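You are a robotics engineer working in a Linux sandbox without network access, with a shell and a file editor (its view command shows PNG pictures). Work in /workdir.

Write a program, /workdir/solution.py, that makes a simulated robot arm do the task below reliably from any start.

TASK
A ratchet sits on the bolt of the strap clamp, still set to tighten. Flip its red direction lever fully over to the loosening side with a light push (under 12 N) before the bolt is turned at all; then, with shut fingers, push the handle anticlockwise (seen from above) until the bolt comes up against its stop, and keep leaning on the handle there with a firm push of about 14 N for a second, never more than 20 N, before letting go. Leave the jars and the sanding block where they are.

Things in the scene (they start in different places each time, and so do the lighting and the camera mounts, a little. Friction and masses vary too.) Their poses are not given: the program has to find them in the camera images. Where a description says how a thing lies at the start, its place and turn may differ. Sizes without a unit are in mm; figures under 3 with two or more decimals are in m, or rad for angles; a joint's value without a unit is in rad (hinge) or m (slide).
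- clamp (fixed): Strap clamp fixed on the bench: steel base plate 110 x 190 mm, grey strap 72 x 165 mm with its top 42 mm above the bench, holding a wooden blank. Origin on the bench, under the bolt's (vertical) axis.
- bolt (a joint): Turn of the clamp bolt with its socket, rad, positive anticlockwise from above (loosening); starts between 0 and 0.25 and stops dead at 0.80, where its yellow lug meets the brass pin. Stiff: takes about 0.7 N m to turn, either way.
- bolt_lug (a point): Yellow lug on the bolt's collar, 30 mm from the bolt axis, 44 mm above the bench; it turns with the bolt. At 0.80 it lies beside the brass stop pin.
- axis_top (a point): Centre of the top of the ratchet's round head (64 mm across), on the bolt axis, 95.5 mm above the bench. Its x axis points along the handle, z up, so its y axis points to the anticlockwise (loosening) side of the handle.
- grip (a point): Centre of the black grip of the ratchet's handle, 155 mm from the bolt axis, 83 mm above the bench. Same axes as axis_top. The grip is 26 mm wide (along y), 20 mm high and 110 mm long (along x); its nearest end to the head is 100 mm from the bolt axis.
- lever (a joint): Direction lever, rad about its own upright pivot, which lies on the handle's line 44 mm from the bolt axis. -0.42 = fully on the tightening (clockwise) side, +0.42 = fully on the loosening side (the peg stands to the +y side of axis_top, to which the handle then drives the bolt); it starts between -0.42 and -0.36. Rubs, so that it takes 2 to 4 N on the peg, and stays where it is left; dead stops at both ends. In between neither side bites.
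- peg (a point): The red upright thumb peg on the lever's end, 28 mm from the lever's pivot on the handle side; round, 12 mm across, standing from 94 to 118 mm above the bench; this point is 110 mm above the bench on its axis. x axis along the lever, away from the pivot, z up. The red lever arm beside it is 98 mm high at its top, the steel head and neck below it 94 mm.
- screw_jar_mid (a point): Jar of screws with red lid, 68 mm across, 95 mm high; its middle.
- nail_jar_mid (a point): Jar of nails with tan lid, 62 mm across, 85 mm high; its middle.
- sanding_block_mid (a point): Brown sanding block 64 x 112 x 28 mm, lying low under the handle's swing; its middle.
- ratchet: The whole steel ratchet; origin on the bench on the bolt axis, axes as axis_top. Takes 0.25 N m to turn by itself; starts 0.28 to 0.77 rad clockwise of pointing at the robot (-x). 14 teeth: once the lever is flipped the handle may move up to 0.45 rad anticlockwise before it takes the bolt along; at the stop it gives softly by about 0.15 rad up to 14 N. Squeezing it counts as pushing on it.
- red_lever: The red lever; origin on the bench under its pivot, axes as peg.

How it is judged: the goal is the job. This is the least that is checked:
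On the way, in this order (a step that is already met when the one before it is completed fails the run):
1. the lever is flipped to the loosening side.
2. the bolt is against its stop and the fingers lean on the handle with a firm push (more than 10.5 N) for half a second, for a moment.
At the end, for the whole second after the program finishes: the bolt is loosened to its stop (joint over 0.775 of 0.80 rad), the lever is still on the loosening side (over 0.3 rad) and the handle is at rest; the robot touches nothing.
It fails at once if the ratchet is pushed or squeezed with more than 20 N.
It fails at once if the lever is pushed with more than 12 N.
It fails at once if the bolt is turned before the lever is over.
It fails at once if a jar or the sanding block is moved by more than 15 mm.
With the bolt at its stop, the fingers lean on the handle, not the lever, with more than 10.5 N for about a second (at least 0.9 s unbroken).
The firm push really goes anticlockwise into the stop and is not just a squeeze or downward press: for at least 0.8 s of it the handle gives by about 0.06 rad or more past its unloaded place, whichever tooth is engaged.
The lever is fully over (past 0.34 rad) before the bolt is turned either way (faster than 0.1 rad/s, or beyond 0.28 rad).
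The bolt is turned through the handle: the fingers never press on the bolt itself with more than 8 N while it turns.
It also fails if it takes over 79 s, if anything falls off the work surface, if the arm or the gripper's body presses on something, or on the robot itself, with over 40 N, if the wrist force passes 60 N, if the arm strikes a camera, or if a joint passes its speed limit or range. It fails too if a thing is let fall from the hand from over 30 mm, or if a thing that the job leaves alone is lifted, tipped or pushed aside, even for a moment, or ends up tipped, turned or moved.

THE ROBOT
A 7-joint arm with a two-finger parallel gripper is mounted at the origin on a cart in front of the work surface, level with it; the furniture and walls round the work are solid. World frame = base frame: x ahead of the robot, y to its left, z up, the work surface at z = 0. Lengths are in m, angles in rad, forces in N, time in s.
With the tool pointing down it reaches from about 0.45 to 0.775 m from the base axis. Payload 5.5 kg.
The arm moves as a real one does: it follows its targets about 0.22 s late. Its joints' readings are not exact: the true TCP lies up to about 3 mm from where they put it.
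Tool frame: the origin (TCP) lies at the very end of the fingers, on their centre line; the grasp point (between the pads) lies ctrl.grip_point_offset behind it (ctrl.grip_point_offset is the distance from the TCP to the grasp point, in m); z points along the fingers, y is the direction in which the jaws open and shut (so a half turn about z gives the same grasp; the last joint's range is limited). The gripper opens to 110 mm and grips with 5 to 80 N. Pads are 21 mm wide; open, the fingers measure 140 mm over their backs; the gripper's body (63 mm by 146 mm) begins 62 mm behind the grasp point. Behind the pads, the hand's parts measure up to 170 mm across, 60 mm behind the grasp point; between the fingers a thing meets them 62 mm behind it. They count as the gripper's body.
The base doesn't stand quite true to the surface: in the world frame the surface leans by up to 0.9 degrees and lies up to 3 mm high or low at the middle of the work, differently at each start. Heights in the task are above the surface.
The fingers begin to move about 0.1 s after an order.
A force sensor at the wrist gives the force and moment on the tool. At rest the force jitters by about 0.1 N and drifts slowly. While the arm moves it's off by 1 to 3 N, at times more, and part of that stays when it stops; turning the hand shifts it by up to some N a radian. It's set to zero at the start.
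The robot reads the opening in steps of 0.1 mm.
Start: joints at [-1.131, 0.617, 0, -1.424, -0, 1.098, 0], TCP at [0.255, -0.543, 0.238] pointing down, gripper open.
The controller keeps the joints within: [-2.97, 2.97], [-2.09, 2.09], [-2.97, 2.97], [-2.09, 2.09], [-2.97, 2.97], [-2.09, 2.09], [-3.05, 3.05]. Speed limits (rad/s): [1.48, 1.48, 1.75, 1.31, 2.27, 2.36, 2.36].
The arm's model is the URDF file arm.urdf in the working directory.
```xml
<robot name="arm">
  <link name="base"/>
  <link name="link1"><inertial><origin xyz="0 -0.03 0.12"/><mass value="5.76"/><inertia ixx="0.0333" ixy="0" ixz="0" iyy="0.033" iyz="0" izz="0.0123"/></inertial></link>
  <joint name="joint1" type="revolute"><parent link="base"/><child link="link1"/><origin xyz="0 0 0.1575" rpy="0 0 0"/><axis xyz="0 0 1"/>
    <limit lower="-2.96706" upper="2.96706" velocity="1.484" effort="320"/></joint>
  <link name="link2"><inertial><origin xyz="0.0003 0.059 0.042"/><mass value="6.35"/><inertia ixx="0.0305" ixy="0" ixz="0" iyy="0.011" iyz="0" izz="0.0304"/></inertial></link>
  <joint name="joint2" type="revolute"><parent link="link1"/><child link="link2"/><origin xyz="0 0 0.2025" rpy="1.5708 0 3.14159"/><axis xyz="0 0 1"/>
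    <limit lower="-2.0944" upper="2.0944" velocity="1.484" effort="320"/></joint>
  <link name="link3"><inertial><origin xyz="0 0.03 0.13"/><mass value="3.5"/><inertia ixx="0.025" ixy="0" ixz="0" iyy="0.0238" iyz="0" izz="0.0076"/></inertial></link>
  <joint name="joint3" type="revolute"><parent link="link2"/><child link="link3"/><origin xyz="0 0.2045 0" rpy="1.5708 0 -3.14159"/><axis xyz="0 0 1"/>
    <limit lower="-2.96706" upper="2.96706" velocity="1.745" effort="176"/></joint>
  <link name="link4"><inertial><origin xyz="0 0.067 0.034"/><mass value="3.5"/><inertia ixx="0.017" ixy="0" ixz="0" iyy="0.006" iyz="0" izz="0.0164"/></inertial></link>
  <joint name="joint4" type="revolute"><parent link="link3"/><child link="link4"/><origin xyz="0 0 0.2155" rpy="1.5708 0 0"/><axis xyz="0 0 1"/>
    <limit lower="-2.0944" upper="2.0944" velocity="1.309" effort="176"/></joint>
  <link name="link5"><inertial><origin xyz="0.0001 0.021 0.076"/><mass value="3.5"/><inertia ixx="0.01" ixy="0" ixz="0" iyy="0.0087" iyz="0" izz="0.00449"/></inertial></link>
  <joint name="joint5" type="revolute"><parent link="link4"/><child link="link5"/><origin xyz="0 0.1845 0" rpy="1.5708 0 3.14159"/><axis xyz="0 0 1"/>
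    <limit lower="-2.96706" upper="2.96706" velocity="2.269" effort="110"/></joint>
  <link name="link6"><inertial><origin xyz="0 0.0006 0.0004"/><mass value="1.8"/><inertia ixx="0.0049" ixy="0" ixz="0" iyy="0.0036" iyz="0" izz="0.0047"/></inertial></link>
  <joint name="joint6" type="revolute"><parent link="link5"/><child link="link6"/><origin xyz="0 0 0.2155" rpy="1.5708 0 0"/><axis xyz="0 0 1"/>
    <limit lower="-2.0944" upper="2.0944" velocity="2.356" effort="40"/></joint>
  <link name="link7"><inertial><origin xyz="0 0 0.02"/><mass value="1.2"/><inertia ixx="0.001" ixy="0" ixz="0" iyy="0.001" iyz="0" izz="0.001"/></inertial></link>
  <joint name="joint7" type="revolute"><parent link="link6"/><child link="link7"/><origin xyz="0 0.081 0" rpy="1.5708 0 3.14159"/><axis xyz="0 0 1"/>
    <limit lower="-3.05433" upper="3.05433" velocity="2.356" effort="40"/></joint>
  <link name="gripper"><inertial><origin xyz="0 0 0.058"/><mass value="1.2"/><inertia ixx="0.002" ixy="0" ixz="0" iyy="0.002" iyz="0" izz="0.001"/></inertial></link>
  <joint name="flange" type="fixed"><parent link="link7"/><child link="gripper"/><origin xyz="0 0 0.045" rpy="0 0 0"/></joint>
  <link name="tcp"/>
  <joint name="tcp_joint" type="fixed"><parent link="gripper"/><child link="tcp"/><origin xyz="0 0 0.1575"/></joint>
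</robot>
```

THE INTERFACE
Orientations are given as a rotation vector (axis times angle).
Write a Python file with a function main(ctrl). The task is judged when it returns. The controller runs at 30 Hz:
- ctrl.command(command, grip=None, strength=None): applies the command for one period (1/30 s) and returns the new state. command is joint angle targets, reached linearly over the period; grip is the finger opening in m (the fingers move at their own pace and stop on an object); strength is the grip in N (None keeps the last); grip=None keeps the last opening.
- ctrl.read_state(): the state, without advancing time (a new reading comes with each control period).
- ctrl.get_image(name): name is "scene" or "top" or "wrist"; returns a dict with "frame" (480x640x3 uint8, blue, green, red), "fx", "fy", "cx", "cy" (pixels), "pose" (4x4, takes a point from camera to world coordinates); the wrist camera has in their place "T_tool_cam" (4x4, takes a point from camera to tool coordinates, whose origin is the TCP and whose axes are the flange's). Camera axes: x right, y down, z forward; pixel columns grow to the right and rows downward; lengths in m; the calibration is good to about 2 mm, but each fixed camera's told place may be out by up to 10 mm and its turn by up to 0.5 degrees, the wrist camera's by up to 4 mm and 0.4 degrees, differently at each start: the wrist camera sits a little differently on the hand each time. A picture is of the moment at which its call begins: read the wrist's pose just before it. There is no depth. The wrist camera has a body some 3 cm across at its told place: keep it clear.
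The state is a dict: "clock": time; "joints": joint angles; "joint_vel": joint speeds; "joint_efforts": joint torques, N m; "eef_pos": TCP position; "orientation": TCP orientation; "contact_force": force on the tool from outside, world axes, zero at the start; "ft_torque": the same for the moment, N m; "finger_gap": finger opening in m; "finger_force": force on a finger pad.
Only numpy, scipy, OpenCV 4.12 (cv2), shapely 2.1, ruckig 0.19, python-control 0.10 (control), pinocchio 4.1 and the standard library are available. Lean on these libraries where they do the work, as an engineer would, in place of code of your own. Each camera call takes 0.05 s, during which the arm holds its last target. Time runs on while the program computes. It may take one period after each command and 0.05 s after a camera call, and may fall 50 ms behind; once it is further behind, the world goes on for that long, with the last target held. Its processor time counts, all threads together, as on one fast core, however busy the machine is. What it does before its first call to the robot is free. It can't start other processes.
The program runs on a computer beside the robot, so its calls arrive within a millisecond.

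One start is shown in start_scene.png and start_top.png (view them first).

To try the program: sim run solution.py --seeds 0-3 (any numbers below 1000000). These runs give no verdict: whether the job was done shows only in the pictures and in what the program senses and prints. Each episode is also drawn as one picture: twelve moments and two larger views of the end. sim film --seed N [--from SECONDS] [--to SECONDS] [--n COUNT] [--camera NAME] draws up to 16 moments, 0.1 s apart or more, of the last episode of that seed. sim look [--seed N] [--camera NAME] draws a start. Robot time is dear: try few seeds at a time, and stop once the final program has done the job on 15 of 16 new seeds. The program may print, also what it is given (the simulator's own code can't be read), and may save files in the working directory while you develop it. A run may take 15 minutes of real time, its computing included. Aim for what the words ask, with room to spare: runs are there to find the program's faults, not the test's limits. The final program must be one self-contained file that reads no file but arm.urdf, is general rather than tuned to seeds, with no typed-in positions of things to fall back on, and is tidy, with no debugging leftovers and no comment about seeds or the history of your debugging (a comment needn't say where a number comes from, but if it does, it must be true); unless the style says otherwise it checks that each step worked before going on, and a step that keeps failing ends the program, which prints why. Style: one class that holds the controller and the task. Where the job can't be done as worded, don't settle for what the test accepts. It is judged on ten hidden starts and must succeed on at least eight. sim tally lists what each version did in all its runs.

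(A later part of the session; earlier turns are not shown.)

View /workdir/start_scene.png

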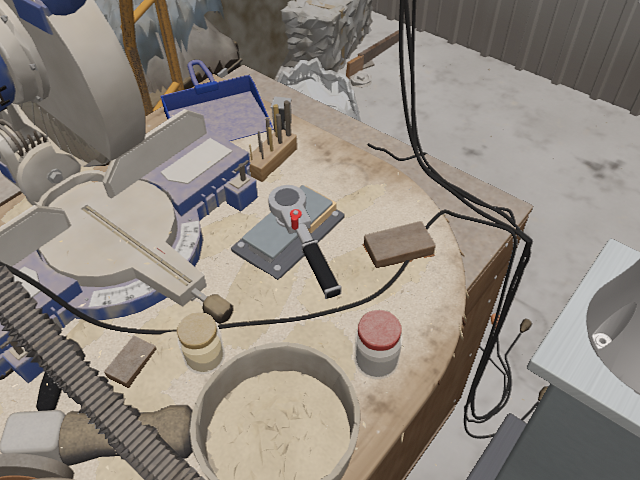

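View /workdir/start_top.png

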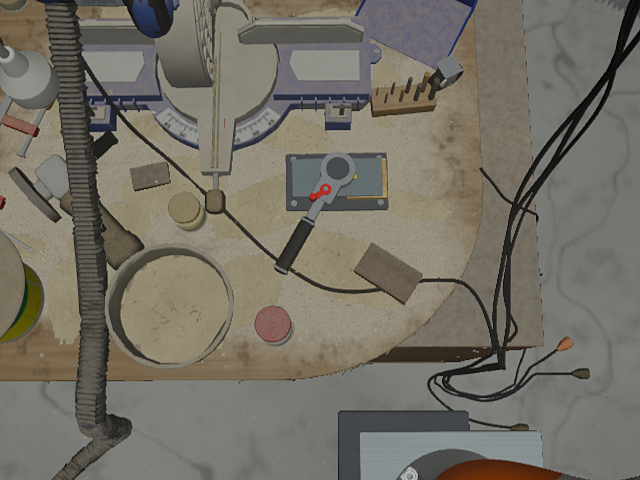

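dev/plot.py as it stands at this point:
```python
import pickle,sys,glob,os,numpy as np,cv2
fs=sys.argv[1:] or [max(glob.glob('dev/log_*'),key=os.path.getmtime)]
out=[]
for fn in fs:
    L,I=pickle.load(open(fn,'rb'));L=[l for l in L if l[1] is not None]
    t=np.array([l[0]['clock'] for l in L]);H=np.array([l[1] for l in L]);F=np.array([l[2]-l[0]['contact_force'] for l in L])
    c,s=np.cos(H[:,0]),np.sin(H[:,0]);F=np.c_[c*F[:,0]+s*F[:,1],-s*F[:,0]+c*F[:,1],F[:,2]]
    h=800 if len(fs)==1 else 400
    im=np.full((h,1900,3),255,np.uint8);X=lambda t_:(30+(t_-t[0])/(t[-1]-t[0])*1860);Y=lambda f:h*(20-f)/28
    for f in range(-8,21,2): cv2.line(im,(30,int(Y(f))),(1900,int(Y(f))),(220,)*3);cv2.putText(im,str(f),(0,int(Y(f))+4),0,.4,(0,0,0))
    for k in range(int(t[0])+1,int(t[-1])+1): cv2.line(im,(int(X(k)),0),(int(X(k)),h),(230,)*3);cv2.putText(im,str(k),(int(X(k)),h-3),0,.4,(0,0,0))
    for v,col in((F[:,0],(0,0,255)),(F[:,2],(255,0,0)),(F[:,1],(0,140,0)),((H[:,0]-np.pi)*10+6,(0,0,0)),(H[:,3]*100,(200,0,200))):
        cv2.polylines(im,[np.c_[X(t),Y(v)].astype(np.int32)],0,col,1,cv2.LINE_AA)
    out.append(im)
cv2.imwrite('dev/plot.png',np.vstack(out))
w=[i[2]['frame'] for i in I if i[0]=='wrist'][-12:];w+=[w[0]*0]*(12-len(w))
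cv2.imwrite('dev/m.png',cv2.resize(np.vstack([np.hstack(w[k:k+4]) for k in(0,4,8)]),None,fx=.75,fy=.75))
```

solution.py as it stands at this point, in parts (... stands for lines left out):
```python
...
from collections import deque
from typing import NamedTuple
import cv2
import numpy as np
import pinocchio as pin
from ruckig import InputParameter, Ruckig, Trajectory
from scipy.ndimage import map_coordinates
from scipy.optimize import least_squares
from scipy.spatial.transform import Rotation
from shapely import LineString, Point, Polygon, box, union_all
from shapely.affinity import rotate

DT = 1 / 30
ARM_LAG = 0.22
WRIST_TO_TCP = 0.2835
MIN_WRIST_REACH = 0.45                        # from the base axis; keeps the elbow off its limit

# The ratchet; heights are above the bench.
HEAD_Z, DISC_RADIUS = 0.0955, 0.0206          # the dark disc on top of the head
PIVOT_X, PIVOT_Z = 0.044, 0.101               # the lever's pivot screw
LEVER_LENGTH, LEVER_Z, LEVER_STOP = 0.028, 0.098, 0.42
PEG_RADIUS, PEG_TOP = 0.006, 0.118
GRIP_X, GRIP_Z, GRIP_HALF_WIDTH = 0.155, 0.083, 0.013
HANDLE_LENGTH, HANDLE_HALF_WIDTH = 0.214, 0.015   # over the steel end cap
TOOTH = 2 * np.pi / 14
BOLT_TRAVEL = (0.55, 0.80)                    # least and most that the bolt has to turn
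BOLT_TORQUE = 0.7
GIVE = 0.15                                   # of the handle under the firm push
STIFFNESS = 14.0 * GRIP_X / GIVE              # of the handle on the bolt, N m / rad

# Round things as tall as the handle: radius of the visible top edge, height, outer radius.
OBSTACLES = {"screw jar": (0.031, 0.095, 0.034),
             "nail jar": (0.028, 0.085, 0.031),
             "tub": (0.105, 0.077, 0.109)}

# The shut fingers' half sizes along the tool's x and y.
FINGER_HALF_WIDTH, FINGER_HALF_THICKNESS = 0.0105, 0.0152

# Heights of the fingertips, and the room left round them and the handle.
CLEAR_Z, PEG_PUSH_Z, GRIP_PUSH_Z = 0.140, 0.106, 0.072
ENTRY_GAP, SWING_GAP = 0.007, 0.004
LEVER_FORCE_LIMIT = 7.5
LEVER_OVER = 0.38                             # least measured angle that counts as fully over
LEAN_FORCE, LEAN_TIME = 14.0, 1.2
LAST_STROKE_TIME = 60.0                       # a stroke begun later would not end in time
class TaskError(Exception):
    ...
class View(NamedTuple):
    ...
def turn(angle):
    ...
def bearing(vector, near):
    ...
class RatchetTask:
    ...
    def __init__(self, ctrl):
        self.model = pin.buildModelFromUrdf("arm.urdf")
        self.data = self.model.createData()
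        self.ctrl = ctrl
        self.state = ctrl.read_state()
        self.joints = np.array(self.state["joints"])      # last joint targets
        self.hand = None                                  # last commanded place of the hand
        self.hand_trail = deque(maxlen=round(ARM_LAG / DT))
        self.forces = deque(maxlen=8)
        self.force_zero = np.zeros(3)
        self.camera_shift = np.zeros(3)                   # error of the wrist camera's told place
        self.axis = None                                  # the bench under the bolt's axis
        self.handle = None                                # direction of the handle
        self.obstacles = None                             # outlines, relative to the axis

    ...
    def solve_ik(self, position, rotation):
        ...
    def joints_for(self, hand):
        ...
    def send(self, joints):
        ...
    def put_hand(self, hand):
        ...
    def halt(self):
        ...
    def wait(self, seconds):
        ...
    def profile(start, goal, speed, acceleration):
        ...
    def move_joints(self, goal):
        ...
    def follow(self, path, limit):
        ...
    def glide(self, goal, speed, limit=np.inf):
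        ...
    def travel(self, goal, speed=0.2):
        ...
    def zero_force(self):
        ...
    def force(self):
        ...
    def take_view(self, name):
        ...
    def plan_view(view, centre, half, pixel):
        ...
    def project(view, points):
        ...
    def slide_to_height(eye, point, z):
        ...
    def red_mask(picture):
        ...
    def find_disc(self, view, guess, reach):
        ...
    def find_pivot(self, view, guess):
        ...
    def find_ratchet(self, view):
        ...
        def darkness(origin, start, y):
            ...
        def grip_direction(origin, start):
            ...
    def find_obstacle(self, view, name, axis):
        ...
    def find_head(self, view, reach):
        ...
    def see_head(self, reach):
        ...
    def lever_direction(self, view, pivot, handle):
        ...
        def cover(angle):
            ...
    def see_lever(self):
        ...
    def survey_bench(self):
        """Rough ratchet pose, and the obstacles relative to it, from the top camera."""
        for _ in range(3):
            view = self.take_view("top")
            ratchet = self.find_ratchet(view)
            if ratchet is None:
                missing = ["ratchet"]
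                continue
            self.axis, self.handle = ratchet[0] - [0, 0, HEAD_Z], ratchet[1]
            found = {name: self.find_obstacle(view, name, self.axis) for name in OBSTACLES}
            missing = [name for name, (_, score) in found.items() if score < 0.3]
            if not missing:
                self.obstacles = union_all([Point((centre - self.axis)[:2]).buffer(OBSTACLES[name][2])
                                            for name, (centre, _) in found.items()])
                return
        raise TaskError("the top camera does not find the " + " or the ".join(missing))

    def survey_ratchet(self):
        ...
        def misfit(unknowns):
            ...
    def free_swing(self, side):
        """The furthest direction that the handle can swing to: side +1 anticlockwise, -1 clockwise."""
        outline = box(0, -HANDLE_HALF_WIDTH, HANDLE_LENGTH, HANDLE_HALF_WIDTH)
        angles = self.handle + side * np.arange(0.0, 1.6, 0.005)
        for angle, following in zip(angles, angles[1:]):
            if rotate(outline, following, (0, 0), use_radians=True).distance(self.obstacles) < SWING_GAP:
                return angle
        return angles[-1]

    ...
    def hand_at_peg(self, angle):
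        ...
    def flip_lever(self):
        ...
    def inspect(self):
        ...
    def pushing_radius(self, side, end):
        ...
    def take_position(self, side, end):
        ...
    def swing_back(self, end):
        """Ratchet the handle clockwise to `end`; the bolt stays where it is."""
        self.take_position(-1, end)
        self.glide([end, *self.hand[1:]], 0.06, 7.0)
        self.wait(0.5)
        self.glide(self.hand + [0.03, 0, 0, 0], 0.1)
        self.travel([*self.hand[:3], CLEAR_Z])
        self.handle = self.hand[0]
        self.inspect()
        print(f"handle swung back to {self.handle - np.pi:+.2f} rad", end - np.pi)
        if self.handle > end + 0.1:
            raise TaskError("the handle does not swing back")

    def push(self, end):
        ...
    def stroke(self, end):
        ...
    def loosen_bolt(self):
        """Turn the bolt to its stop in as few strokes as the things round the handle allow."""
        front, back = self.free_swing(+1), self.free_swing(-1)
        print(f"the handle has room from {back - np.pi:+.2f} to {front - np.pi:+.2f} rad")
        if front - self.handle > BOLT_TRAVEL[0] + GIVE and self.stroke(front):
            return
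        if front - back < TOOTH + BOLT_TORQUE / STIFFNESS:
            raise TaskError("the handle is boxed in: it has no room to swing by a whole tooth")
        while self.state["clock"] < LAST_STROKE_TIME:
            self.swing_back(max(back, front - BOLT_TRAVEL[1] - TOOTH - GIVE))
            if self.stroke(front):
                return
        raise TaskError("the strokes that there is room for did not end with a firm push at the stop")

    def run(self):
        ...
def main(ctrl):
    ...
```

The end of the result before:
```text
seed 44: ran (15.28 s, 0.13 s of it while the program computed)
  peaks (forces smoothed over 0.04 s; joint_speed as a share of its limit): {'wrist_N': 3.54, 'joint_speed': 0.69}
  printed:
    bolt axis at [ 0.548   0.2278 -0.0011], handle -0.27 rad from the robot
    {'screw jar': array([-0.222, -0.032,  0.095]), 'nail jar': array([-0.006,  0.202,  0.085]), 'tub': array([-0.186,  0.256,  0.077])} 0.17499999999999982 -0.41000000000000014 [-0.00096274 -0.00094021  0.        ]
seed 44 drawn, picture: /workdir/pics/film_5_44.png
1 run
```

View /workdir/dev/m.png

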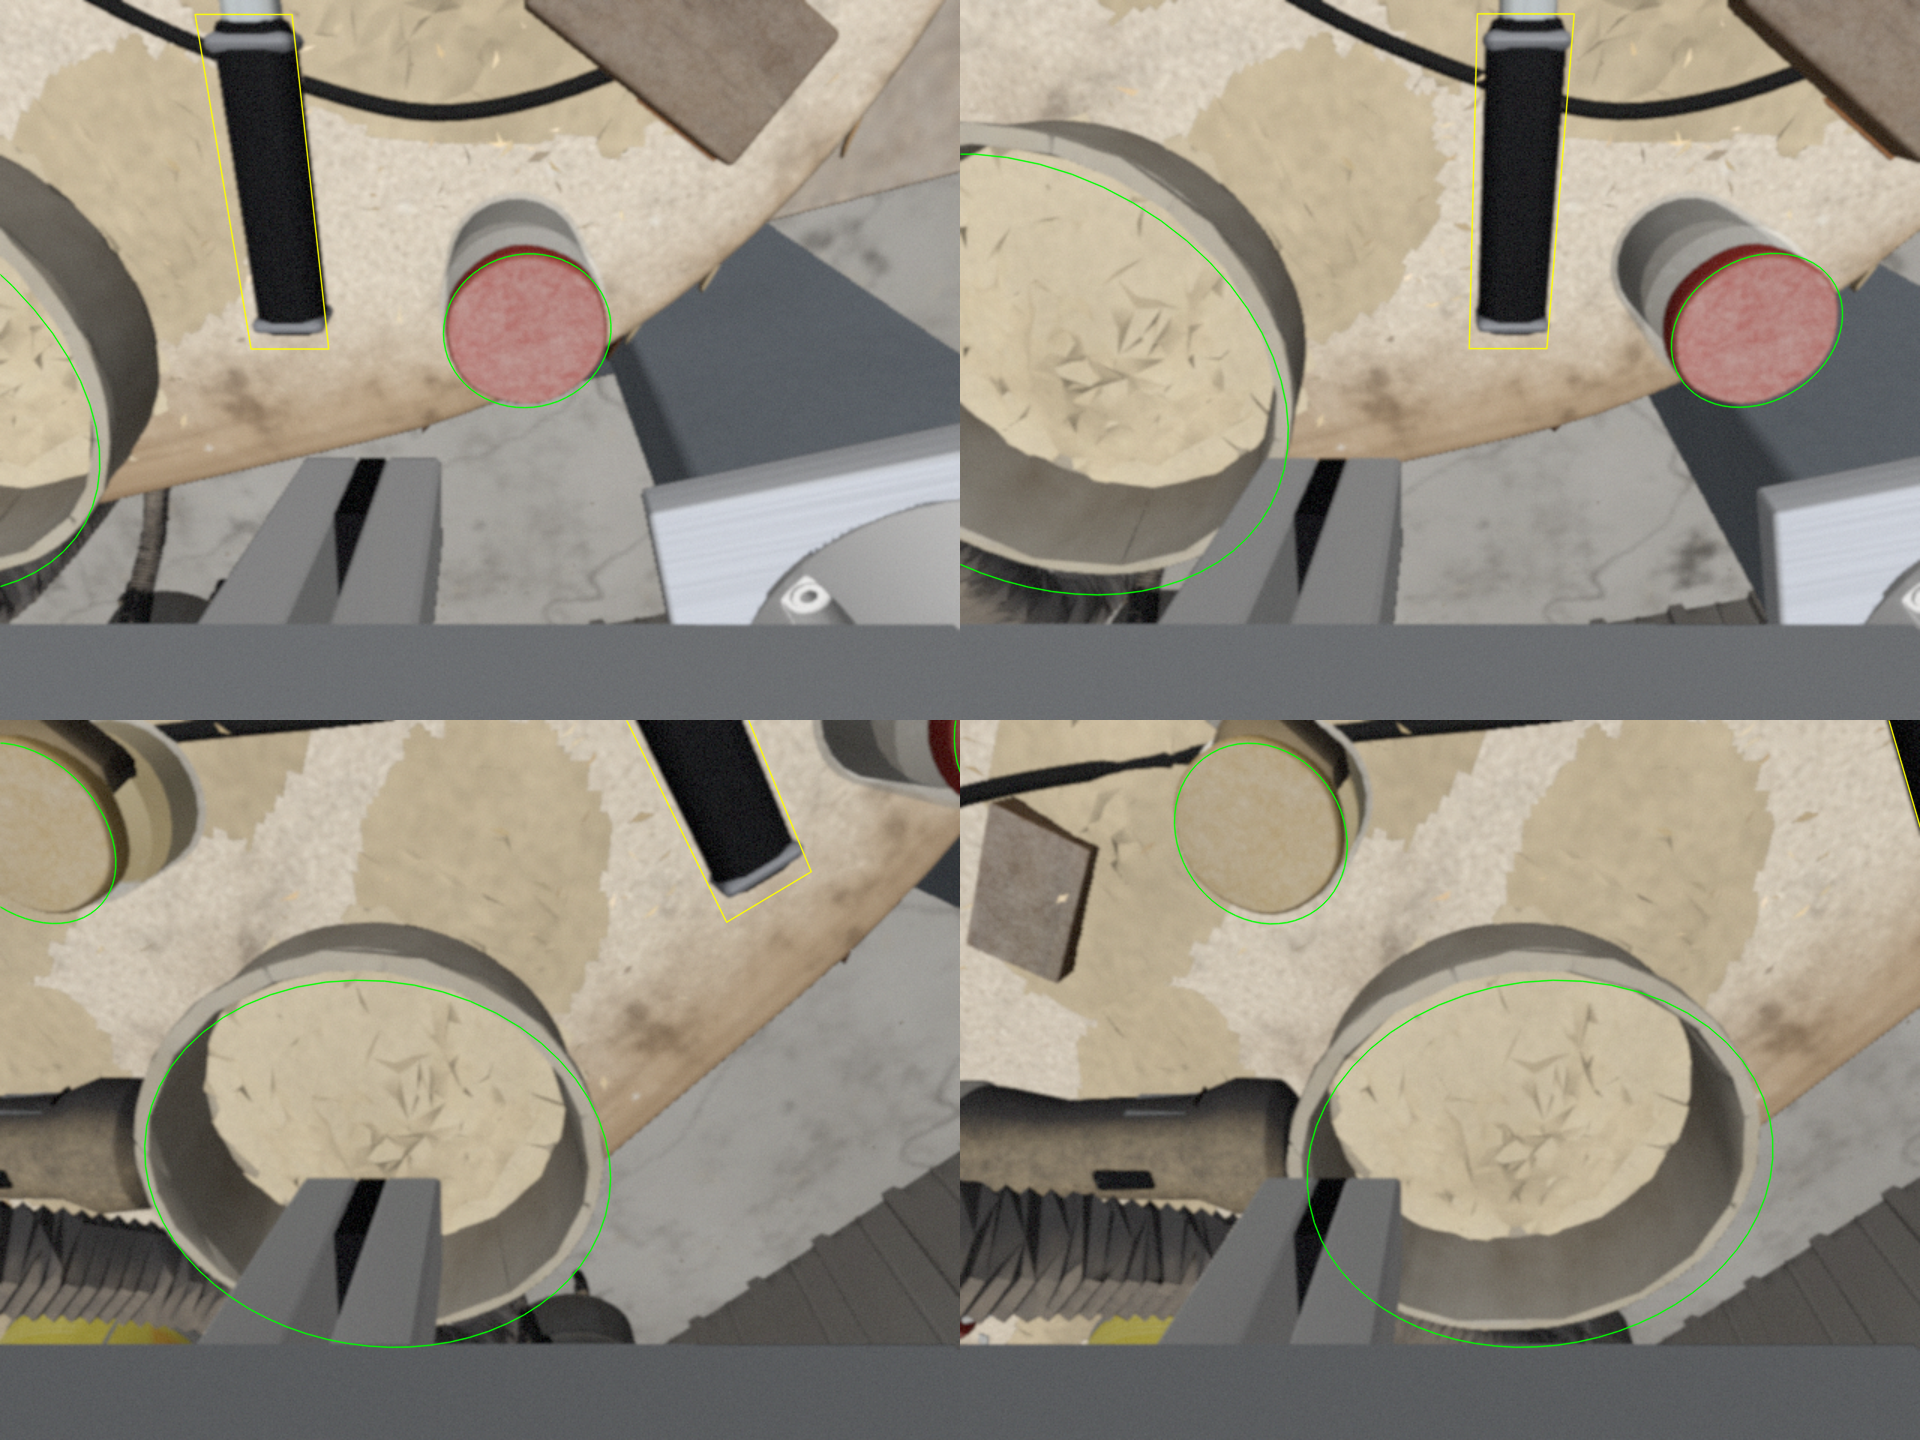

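```bash
cd /workdir; cat > dev/g.py <<'E'
import sys;sys.path.insert(0,'.')
from solution import *
import pickle
V,C,ax,h,top,a0=pickle.load(open('dev/p2.pk','rb'));T=RatchetTask;V=[View(*v) for v in V]
P={2:[(135,1135),(370,949),(607,1150),(250,968),(520,1010),(170,1035),(460,1318),(165,1225),(585,1240)],3:[(1288,1160),(1530,952),(1763,1125),(1520,1330),(1400,985),(1690,1000),(1700,1255)],1:[(1050,125),(1200,205),(1291,400),(1120,574)],0:[(60,320),(108,450),(40,560)]}
off={0:(0,0),1:(960,0),2:(0,720),3:(960,720)}
def on(k,p,z):
    v=V[k];u=(np.array(p)-off[k]+.5)/1.5-.5;e=v.pose[:3,3];return T.slide_to_height(e,e+v.pose[:3,:3]@np.linalg.solve(v.matrix,np.r_[u,1]),z)
f=least_squares(lambda x:[1e3*(np.hypot(*(on(k,p,x[2])[:2]-x[:2]))-x[3]) for k in P for p in P[k]],[.36,.48,.07,.1]);print(f.x,f.fun.round(1),ax,ax+C['tub'])
for z in (.05,.06,.07,.08): print(z,on(2,(268,975),z)[:2],on(3,(1455,970),z)[:2],on(1,(1053,137),z)[:2])
for k,pp in ((0,[(252,325),(330,318),(290,334)]),(1,[(1477,325),(1548,325),(1512,333)])):
  print([(turn(h).T@(on(k,p,ax[2]+.09)-ax)).round(4) for p in pp])
E
python3 dev/g.py
```

```text
[0.36945035 0.48284285 0.06723624 0.10789654] [-1.5  1.   1.7  0.2 -1.2 -2.7 -2.1  0.1  3.2  1.5 -0.4  0.2 -0.3  1.1
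 -1.6 -2.2  2.6  3.6 -1.4 -0.1 -4.7 -0.3  3.1] [ 0.54802906  0.22776833 -0.00113036] [0.36202906 0.48376833 0.07586964]
0.05 [0.45726895 0.43707401] [0.45500088 0.43223572] [0.45977837 0.43534224]
0.06 [0.45718118 0.43201015] [0.45762188 0.42955147] [0.4595164  0.42969979]
0.07 [0.45709342 0.42694628] [0.46024287 0.42686722] [0.45925443 0.42405733]
0.08 [0.45700565 0.42188241] [0.46286386 0.42418297] [0.45899246 0.41841488]
[array([ 0.2033, -0.0123,  0.09  ]), array([0.2005, 0.0174, 0.09  ]), array([0.207 , 0.0016, 0.09  ])]
[array([ 0.2035, -0.0122,  0.09  ]), array([0.2035, 0.0145, 0.09  ]), array([0.2067, 0.0011, 0.09  ])]
```

```bash
cd /workdir; python3 - <<'E'
s=open('solution.py').read()
def rep(a,b):
    global s
    assert a in s,a
    s=s.replace(a,b)
rep('''# Round things as tall as the handle: radius of the visible top edge, height, outer radius.
''','''# Round things in the way: radius of the visible top edge, height, outer radius.
# The jars are as tall as the handle; the sawdust tub is lower, and only the fingertips avoid it.
''')
rep('(0.105, 0.077, 0.109)','(0.106, 0.066, 0.112)')
rep("0.214, 0.015   # over the steel end cap","0.210, 0.015   # over the steel end cap")
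rep('''        self.obstacles = None                             # outlines, relative to the axis
''','''        self.jars = self.obstacles = None                 # outlines, relative to the axis
''')
rep('''                self.obstacles = union_all([Point((centre - self.axis)[:2]).buffer(OBSTACLES[name][2])
                                            for name, (centre, _) in found.items()])
''','''                outlines = {name: Point((centre - self.axis)[:2]).buffer(OBSTACLES[name][2])
                            for name, (centre, _) in found.items()}
                self.jars = outlines["screw jar"] | outlines["nail jar"]
                self.obstacles = self.jars | outlines["tub"]
''')
rep(", box, union_all",", box")
rep("distance(self.obstacles) < SWING_GAP","distance(self.jars) < SWING_GAP")
rep('''        if self.handle > end + 0.1:
            raise TaskError("the handle does not swing back")
''','')
rep('''        if front - back < TOOTH + BOLT_TORQUE / STIFFNESS:
            raise TaskError("the handle is boxed in: it has no room to swing by a whole tooth")
        while self.state["clock"] < LAST_STROKE_TIME:
            self.swing_back(max(back, front - BOLT_TRAVEL[1] - TOOTH - GIVE))
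''','''        shortest_stroke = TOOTH + BOLT_TORQUE / STIFFNESS
        if front - back < shortest_stroke:
            raise TaskError("the jars leave the handle no room to swing by a whole tooth")
        while self.state["clock"] < LAST_STROKE_TIME:
            self.swing_back(max(back, front - shortest_stroke - TOOTH - GIVE))
            if front - self.handle < shortest_stroke:
                raise TaskError("the handle does not swing back by a whole tooth")
''')
rep('''BOLT_TRAVEL = (0.55, 0.80)                    # least and most that the bolt has to turn''','''LEAST_BOLT_TRAVEL = 0.55''')
rep("BOLT_TRAVEL[0]","LEAST_BOLT_TRAVEL")
open('solution.py','w').write(s)
E
rm dev/log_*; cat solution.py dev/tail.py > dev/t.py; sim run dev/t.py --seeds 29,35,23; python3 dev/plot.py $(ls -tr dev/log_*)
```

View /workdir/dev/plot.png

```text
seed 29: ran (28.52 s, 0.05 s of it while the program computed)
  peaks (forces smoothed over 0.04 s; joint_speed as a share of its limit): {'wrist_N': 13.9, 'joint_speed': 0.69}
  printed:
    bolt axis at [0.5233 0.1176 0.0023], handle -0.57 rad from the robot
    11.2 lever -0.14 handle 0.001 [ 2.   1.5 -0.1]
    12.6 lever 0.295 handle 0.002 [ 2.6  2.4 -0.4]
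    13.7 lever 0.43 handle 0.009 [-1.3  3.4 -2.4]
    lever over at 0.44 rad
    the handle has room from -2.17 to +1.02 rad
    raw 13.747086027173795 [-0.46651847 -0.25049288 -0.42277331]
    leant on the handle with 13.8 N for 1.2 s
    bolt at its stop: the handle gave 0.14 rad and sprang back
    done after 27.2 s
    dev/log_7992407.pk
seed 35: stopped at 19.07 s: the force at the wrist passed 60 N (19.07 s, 0.12 s of it while the program computed)
  peaks (forces smoothed over 0.04 s; joint_speed as a share of its limit): {'wrist_N': 65.22, 'joint_speed': 0.69}
  printed:
    bolt axis at [ 0.5472  0.2787 -0.0041], handle +0.05 rad from the robot
    11.2 lever -0.15 handle 0.001 [ 1.8  1.7 -0.1]
    12.6 lever 0.29 handle -0.0 [2.7 2.6 0.5]
    13.7 lever 0.43 handle 0.004 [-1.5  3.2 -0.3]
    lever over at 0.43 rad
    the handle has room from -1.28 to +0.15 rad
    dev/log_7975810.pk
seed 23: stopped at 19.89 s: the force at the wrist passed 60 N (19.89 s, 0.05 s of it while the program computed)
  peaks (forces smoothed over 0.04 s; joint_speed as a share of its limit): {'wrist_N': 65.23, 'joint_speed': 0.7}
  printed:
    bolt axis at [0.5137 0.2349 0.0033], handle -0.52 rad from the robot
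    11.4 lever -0.18 handle 0.001 [ 1.9  1.7 -0.1]
    12.9 lever 0.25 handle 0.003 [2.7 3.4 0.3]
    14.1 lever 0.405 handle 0.003 [-2.6  2.6  0.1]
    lever over at 0.41 rad
    the handle has room from -1.38 to -0.35 rad
    dev/log_7977211.pk
seed 23 drawn, picture: /workdir/pics/film_8_23.png
seed 29 drawn, picture: /workdir/pics/film_8_29.png
seed 35 drawn, picture: /workdir/pics/film_8_35.png
3 run
```

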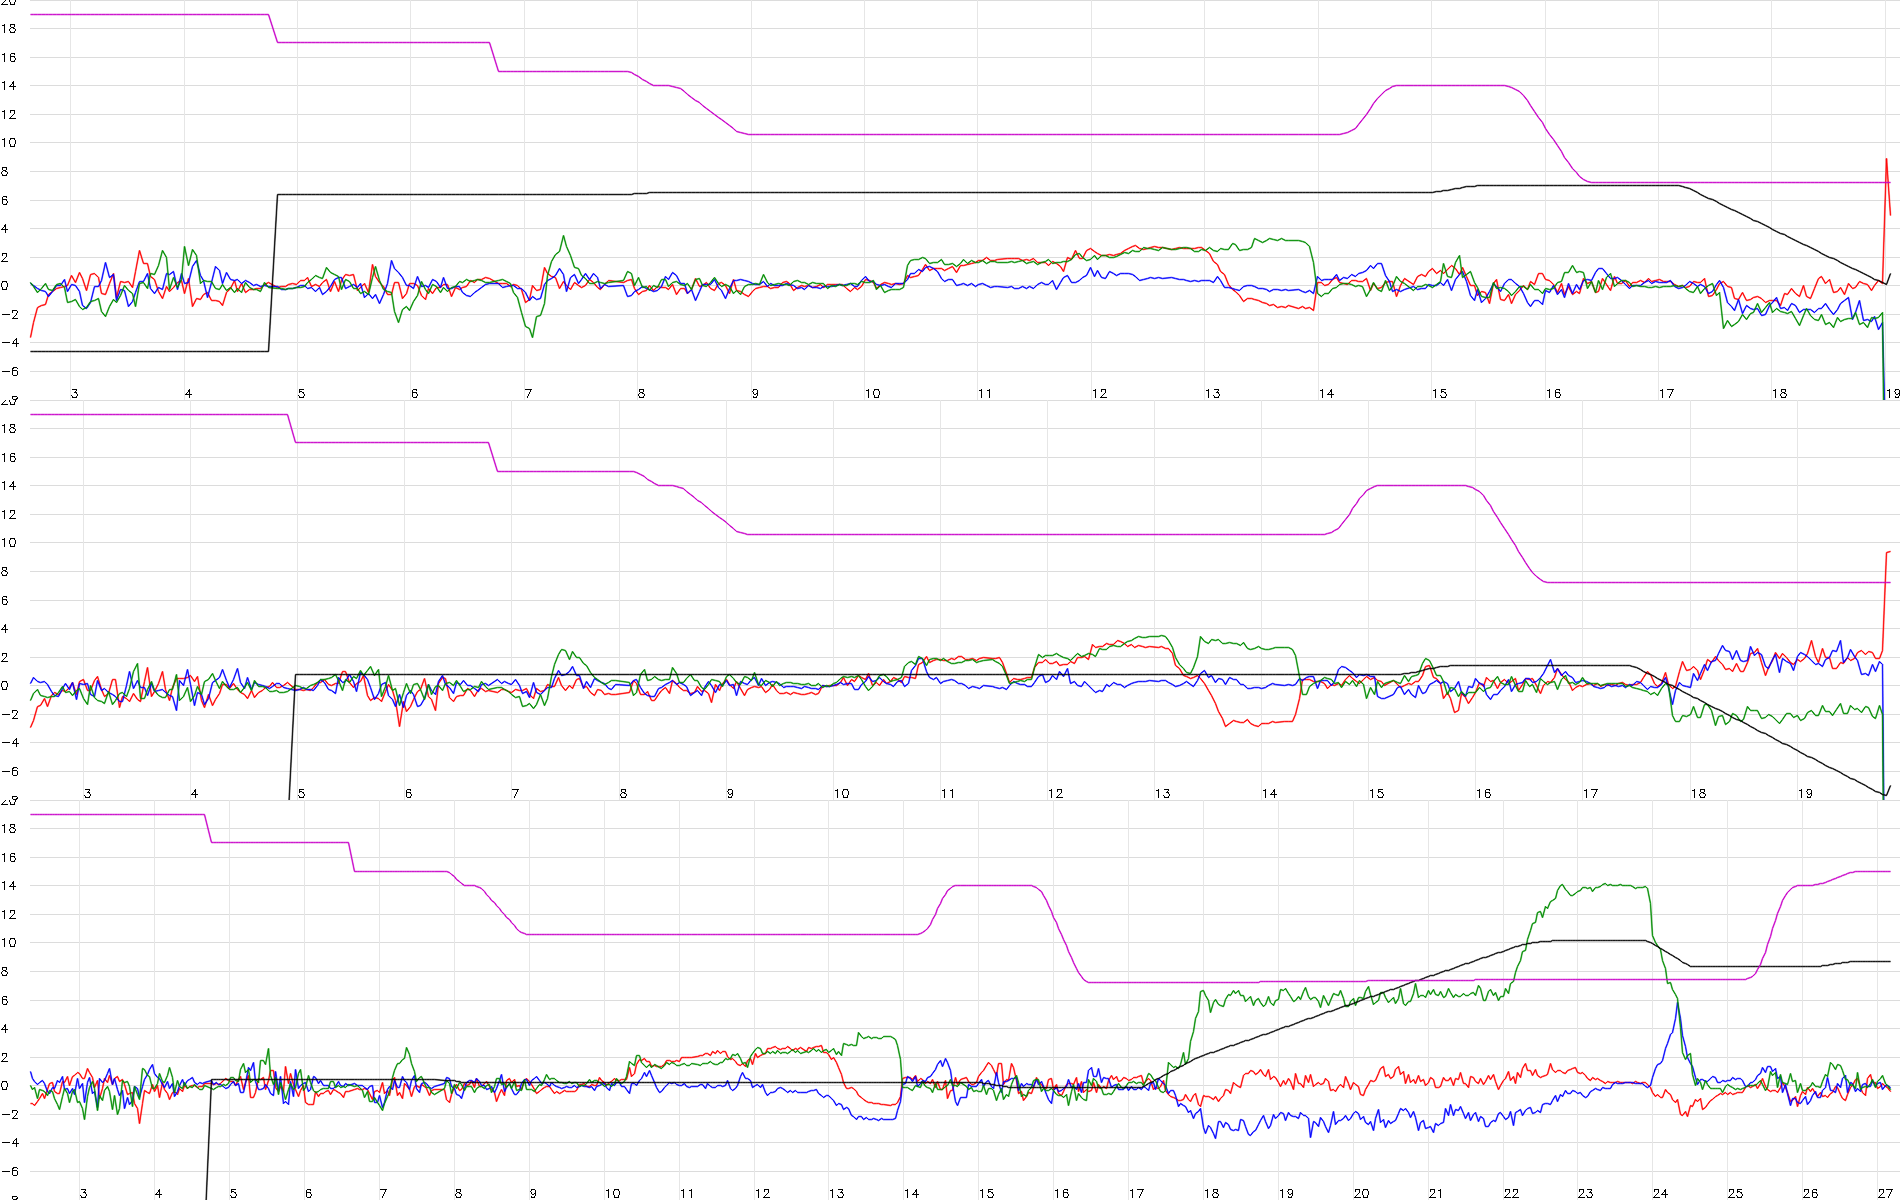

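```bash
cd /workdir; python3 - <<'E'
import pickle,numpy as np
np.set_printoptions(precision=3,suppress=True,linewidth=170)
for f in ('dev/log_7975810.pk','dev/log_7977211.pk'):
    L,I=pickle.load(open(f,'rb'))
    for st,h,z,ax in L[-5:]: print(round(st['clock'],2),h,st['eef_pos'],st['contact_force'],st['ft_torque'],st['joints'])
E
```

View /workdir/pics/film_8_35.png

View /workdir/pics/film_8_23.png

```text
18.91 [2.588 0.14  0.028 0.072] [0.41  0.317 0.068] [-0.899 -1.828  2.016] [-0.272  0.192  0.025] [ 0.659  0.731 -0.    -1.773 -0.     0.638  1.132]
18.94 [2.575 0.14  0.028 0.072] [0.41  0.319 0.068] [-0.573 -1.909  2.952] [-0.25   0.178  0.015] [ 0.661  0.733 -0.    -1.768 -0.     0.641  1.147]
18.98 [2.562 0.14  0.028 0.072] [0.411 0.321 0.068] [-0.623 -1.472  2.464] [-0.253  0.176  0.014] [ 0.663  0.735 -0.    -1.764 -0.     0.643  1.162]
19.01 [2.549 0.14  0.028 0.072] [0.411 0.323 0.068] [ -7.504 -27.333  13.492] [-5.334  1.359  0.066] [ 0.665  0.737 -0.    -1.759 -0.     0.646  1.177]
19.04 [2.626 0.14  0.028 0.072] [0.411 0.323 0.068] [-20.675 -46.832  42.443] [-8.036  3.756  0.295] [ 0.666  0.739 -0.001 -1.755 -0.     0.652  1.192]
19.73 [1.804 0.115 0.028 0.072] [0.451 0.335 0.075] [-2.097 -1.948 -0.801] [-0.463  0.265 -0.02 ] [ 0.639  0.784 -0.    -1.631  0.001  0.728  1.895]
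19.77 [1.792 0.115 0.028 0.072] [0.453 0.336 0.075] [-1.221 -1.71  -1.452] [-0.455  0.262 -0.022] [ 0.639  0.786 -0.    -1.626  0.001  0.73   1.908]
19.8 [1.78  0.115 0.028 0.072] [0.454 0.337 0.075] [-1.767 -2.357 -1.289] [-0.452  0.259 -0.015] [ 0.638  0.788 -0.    -1.621  0.001  0.733  1.921]
19.83 [1.77  0.115 0.028 0.072] [0.454 0.337 0.075] [-35.191 -16.114  28.113] [-2.709  6.14   0.156] [ 0.638  0.791  0.    -1.616  0.001  0.738  1.933]
19.87 [1.843 0.115 0.028 0.072] [0.454 0.337 0.075] [-51.657 -23.654  44.297] [-4.159  9.267  0.252] [ 0.638  0.793  0.001 -1.612  0.001  0.744  1.945]
```

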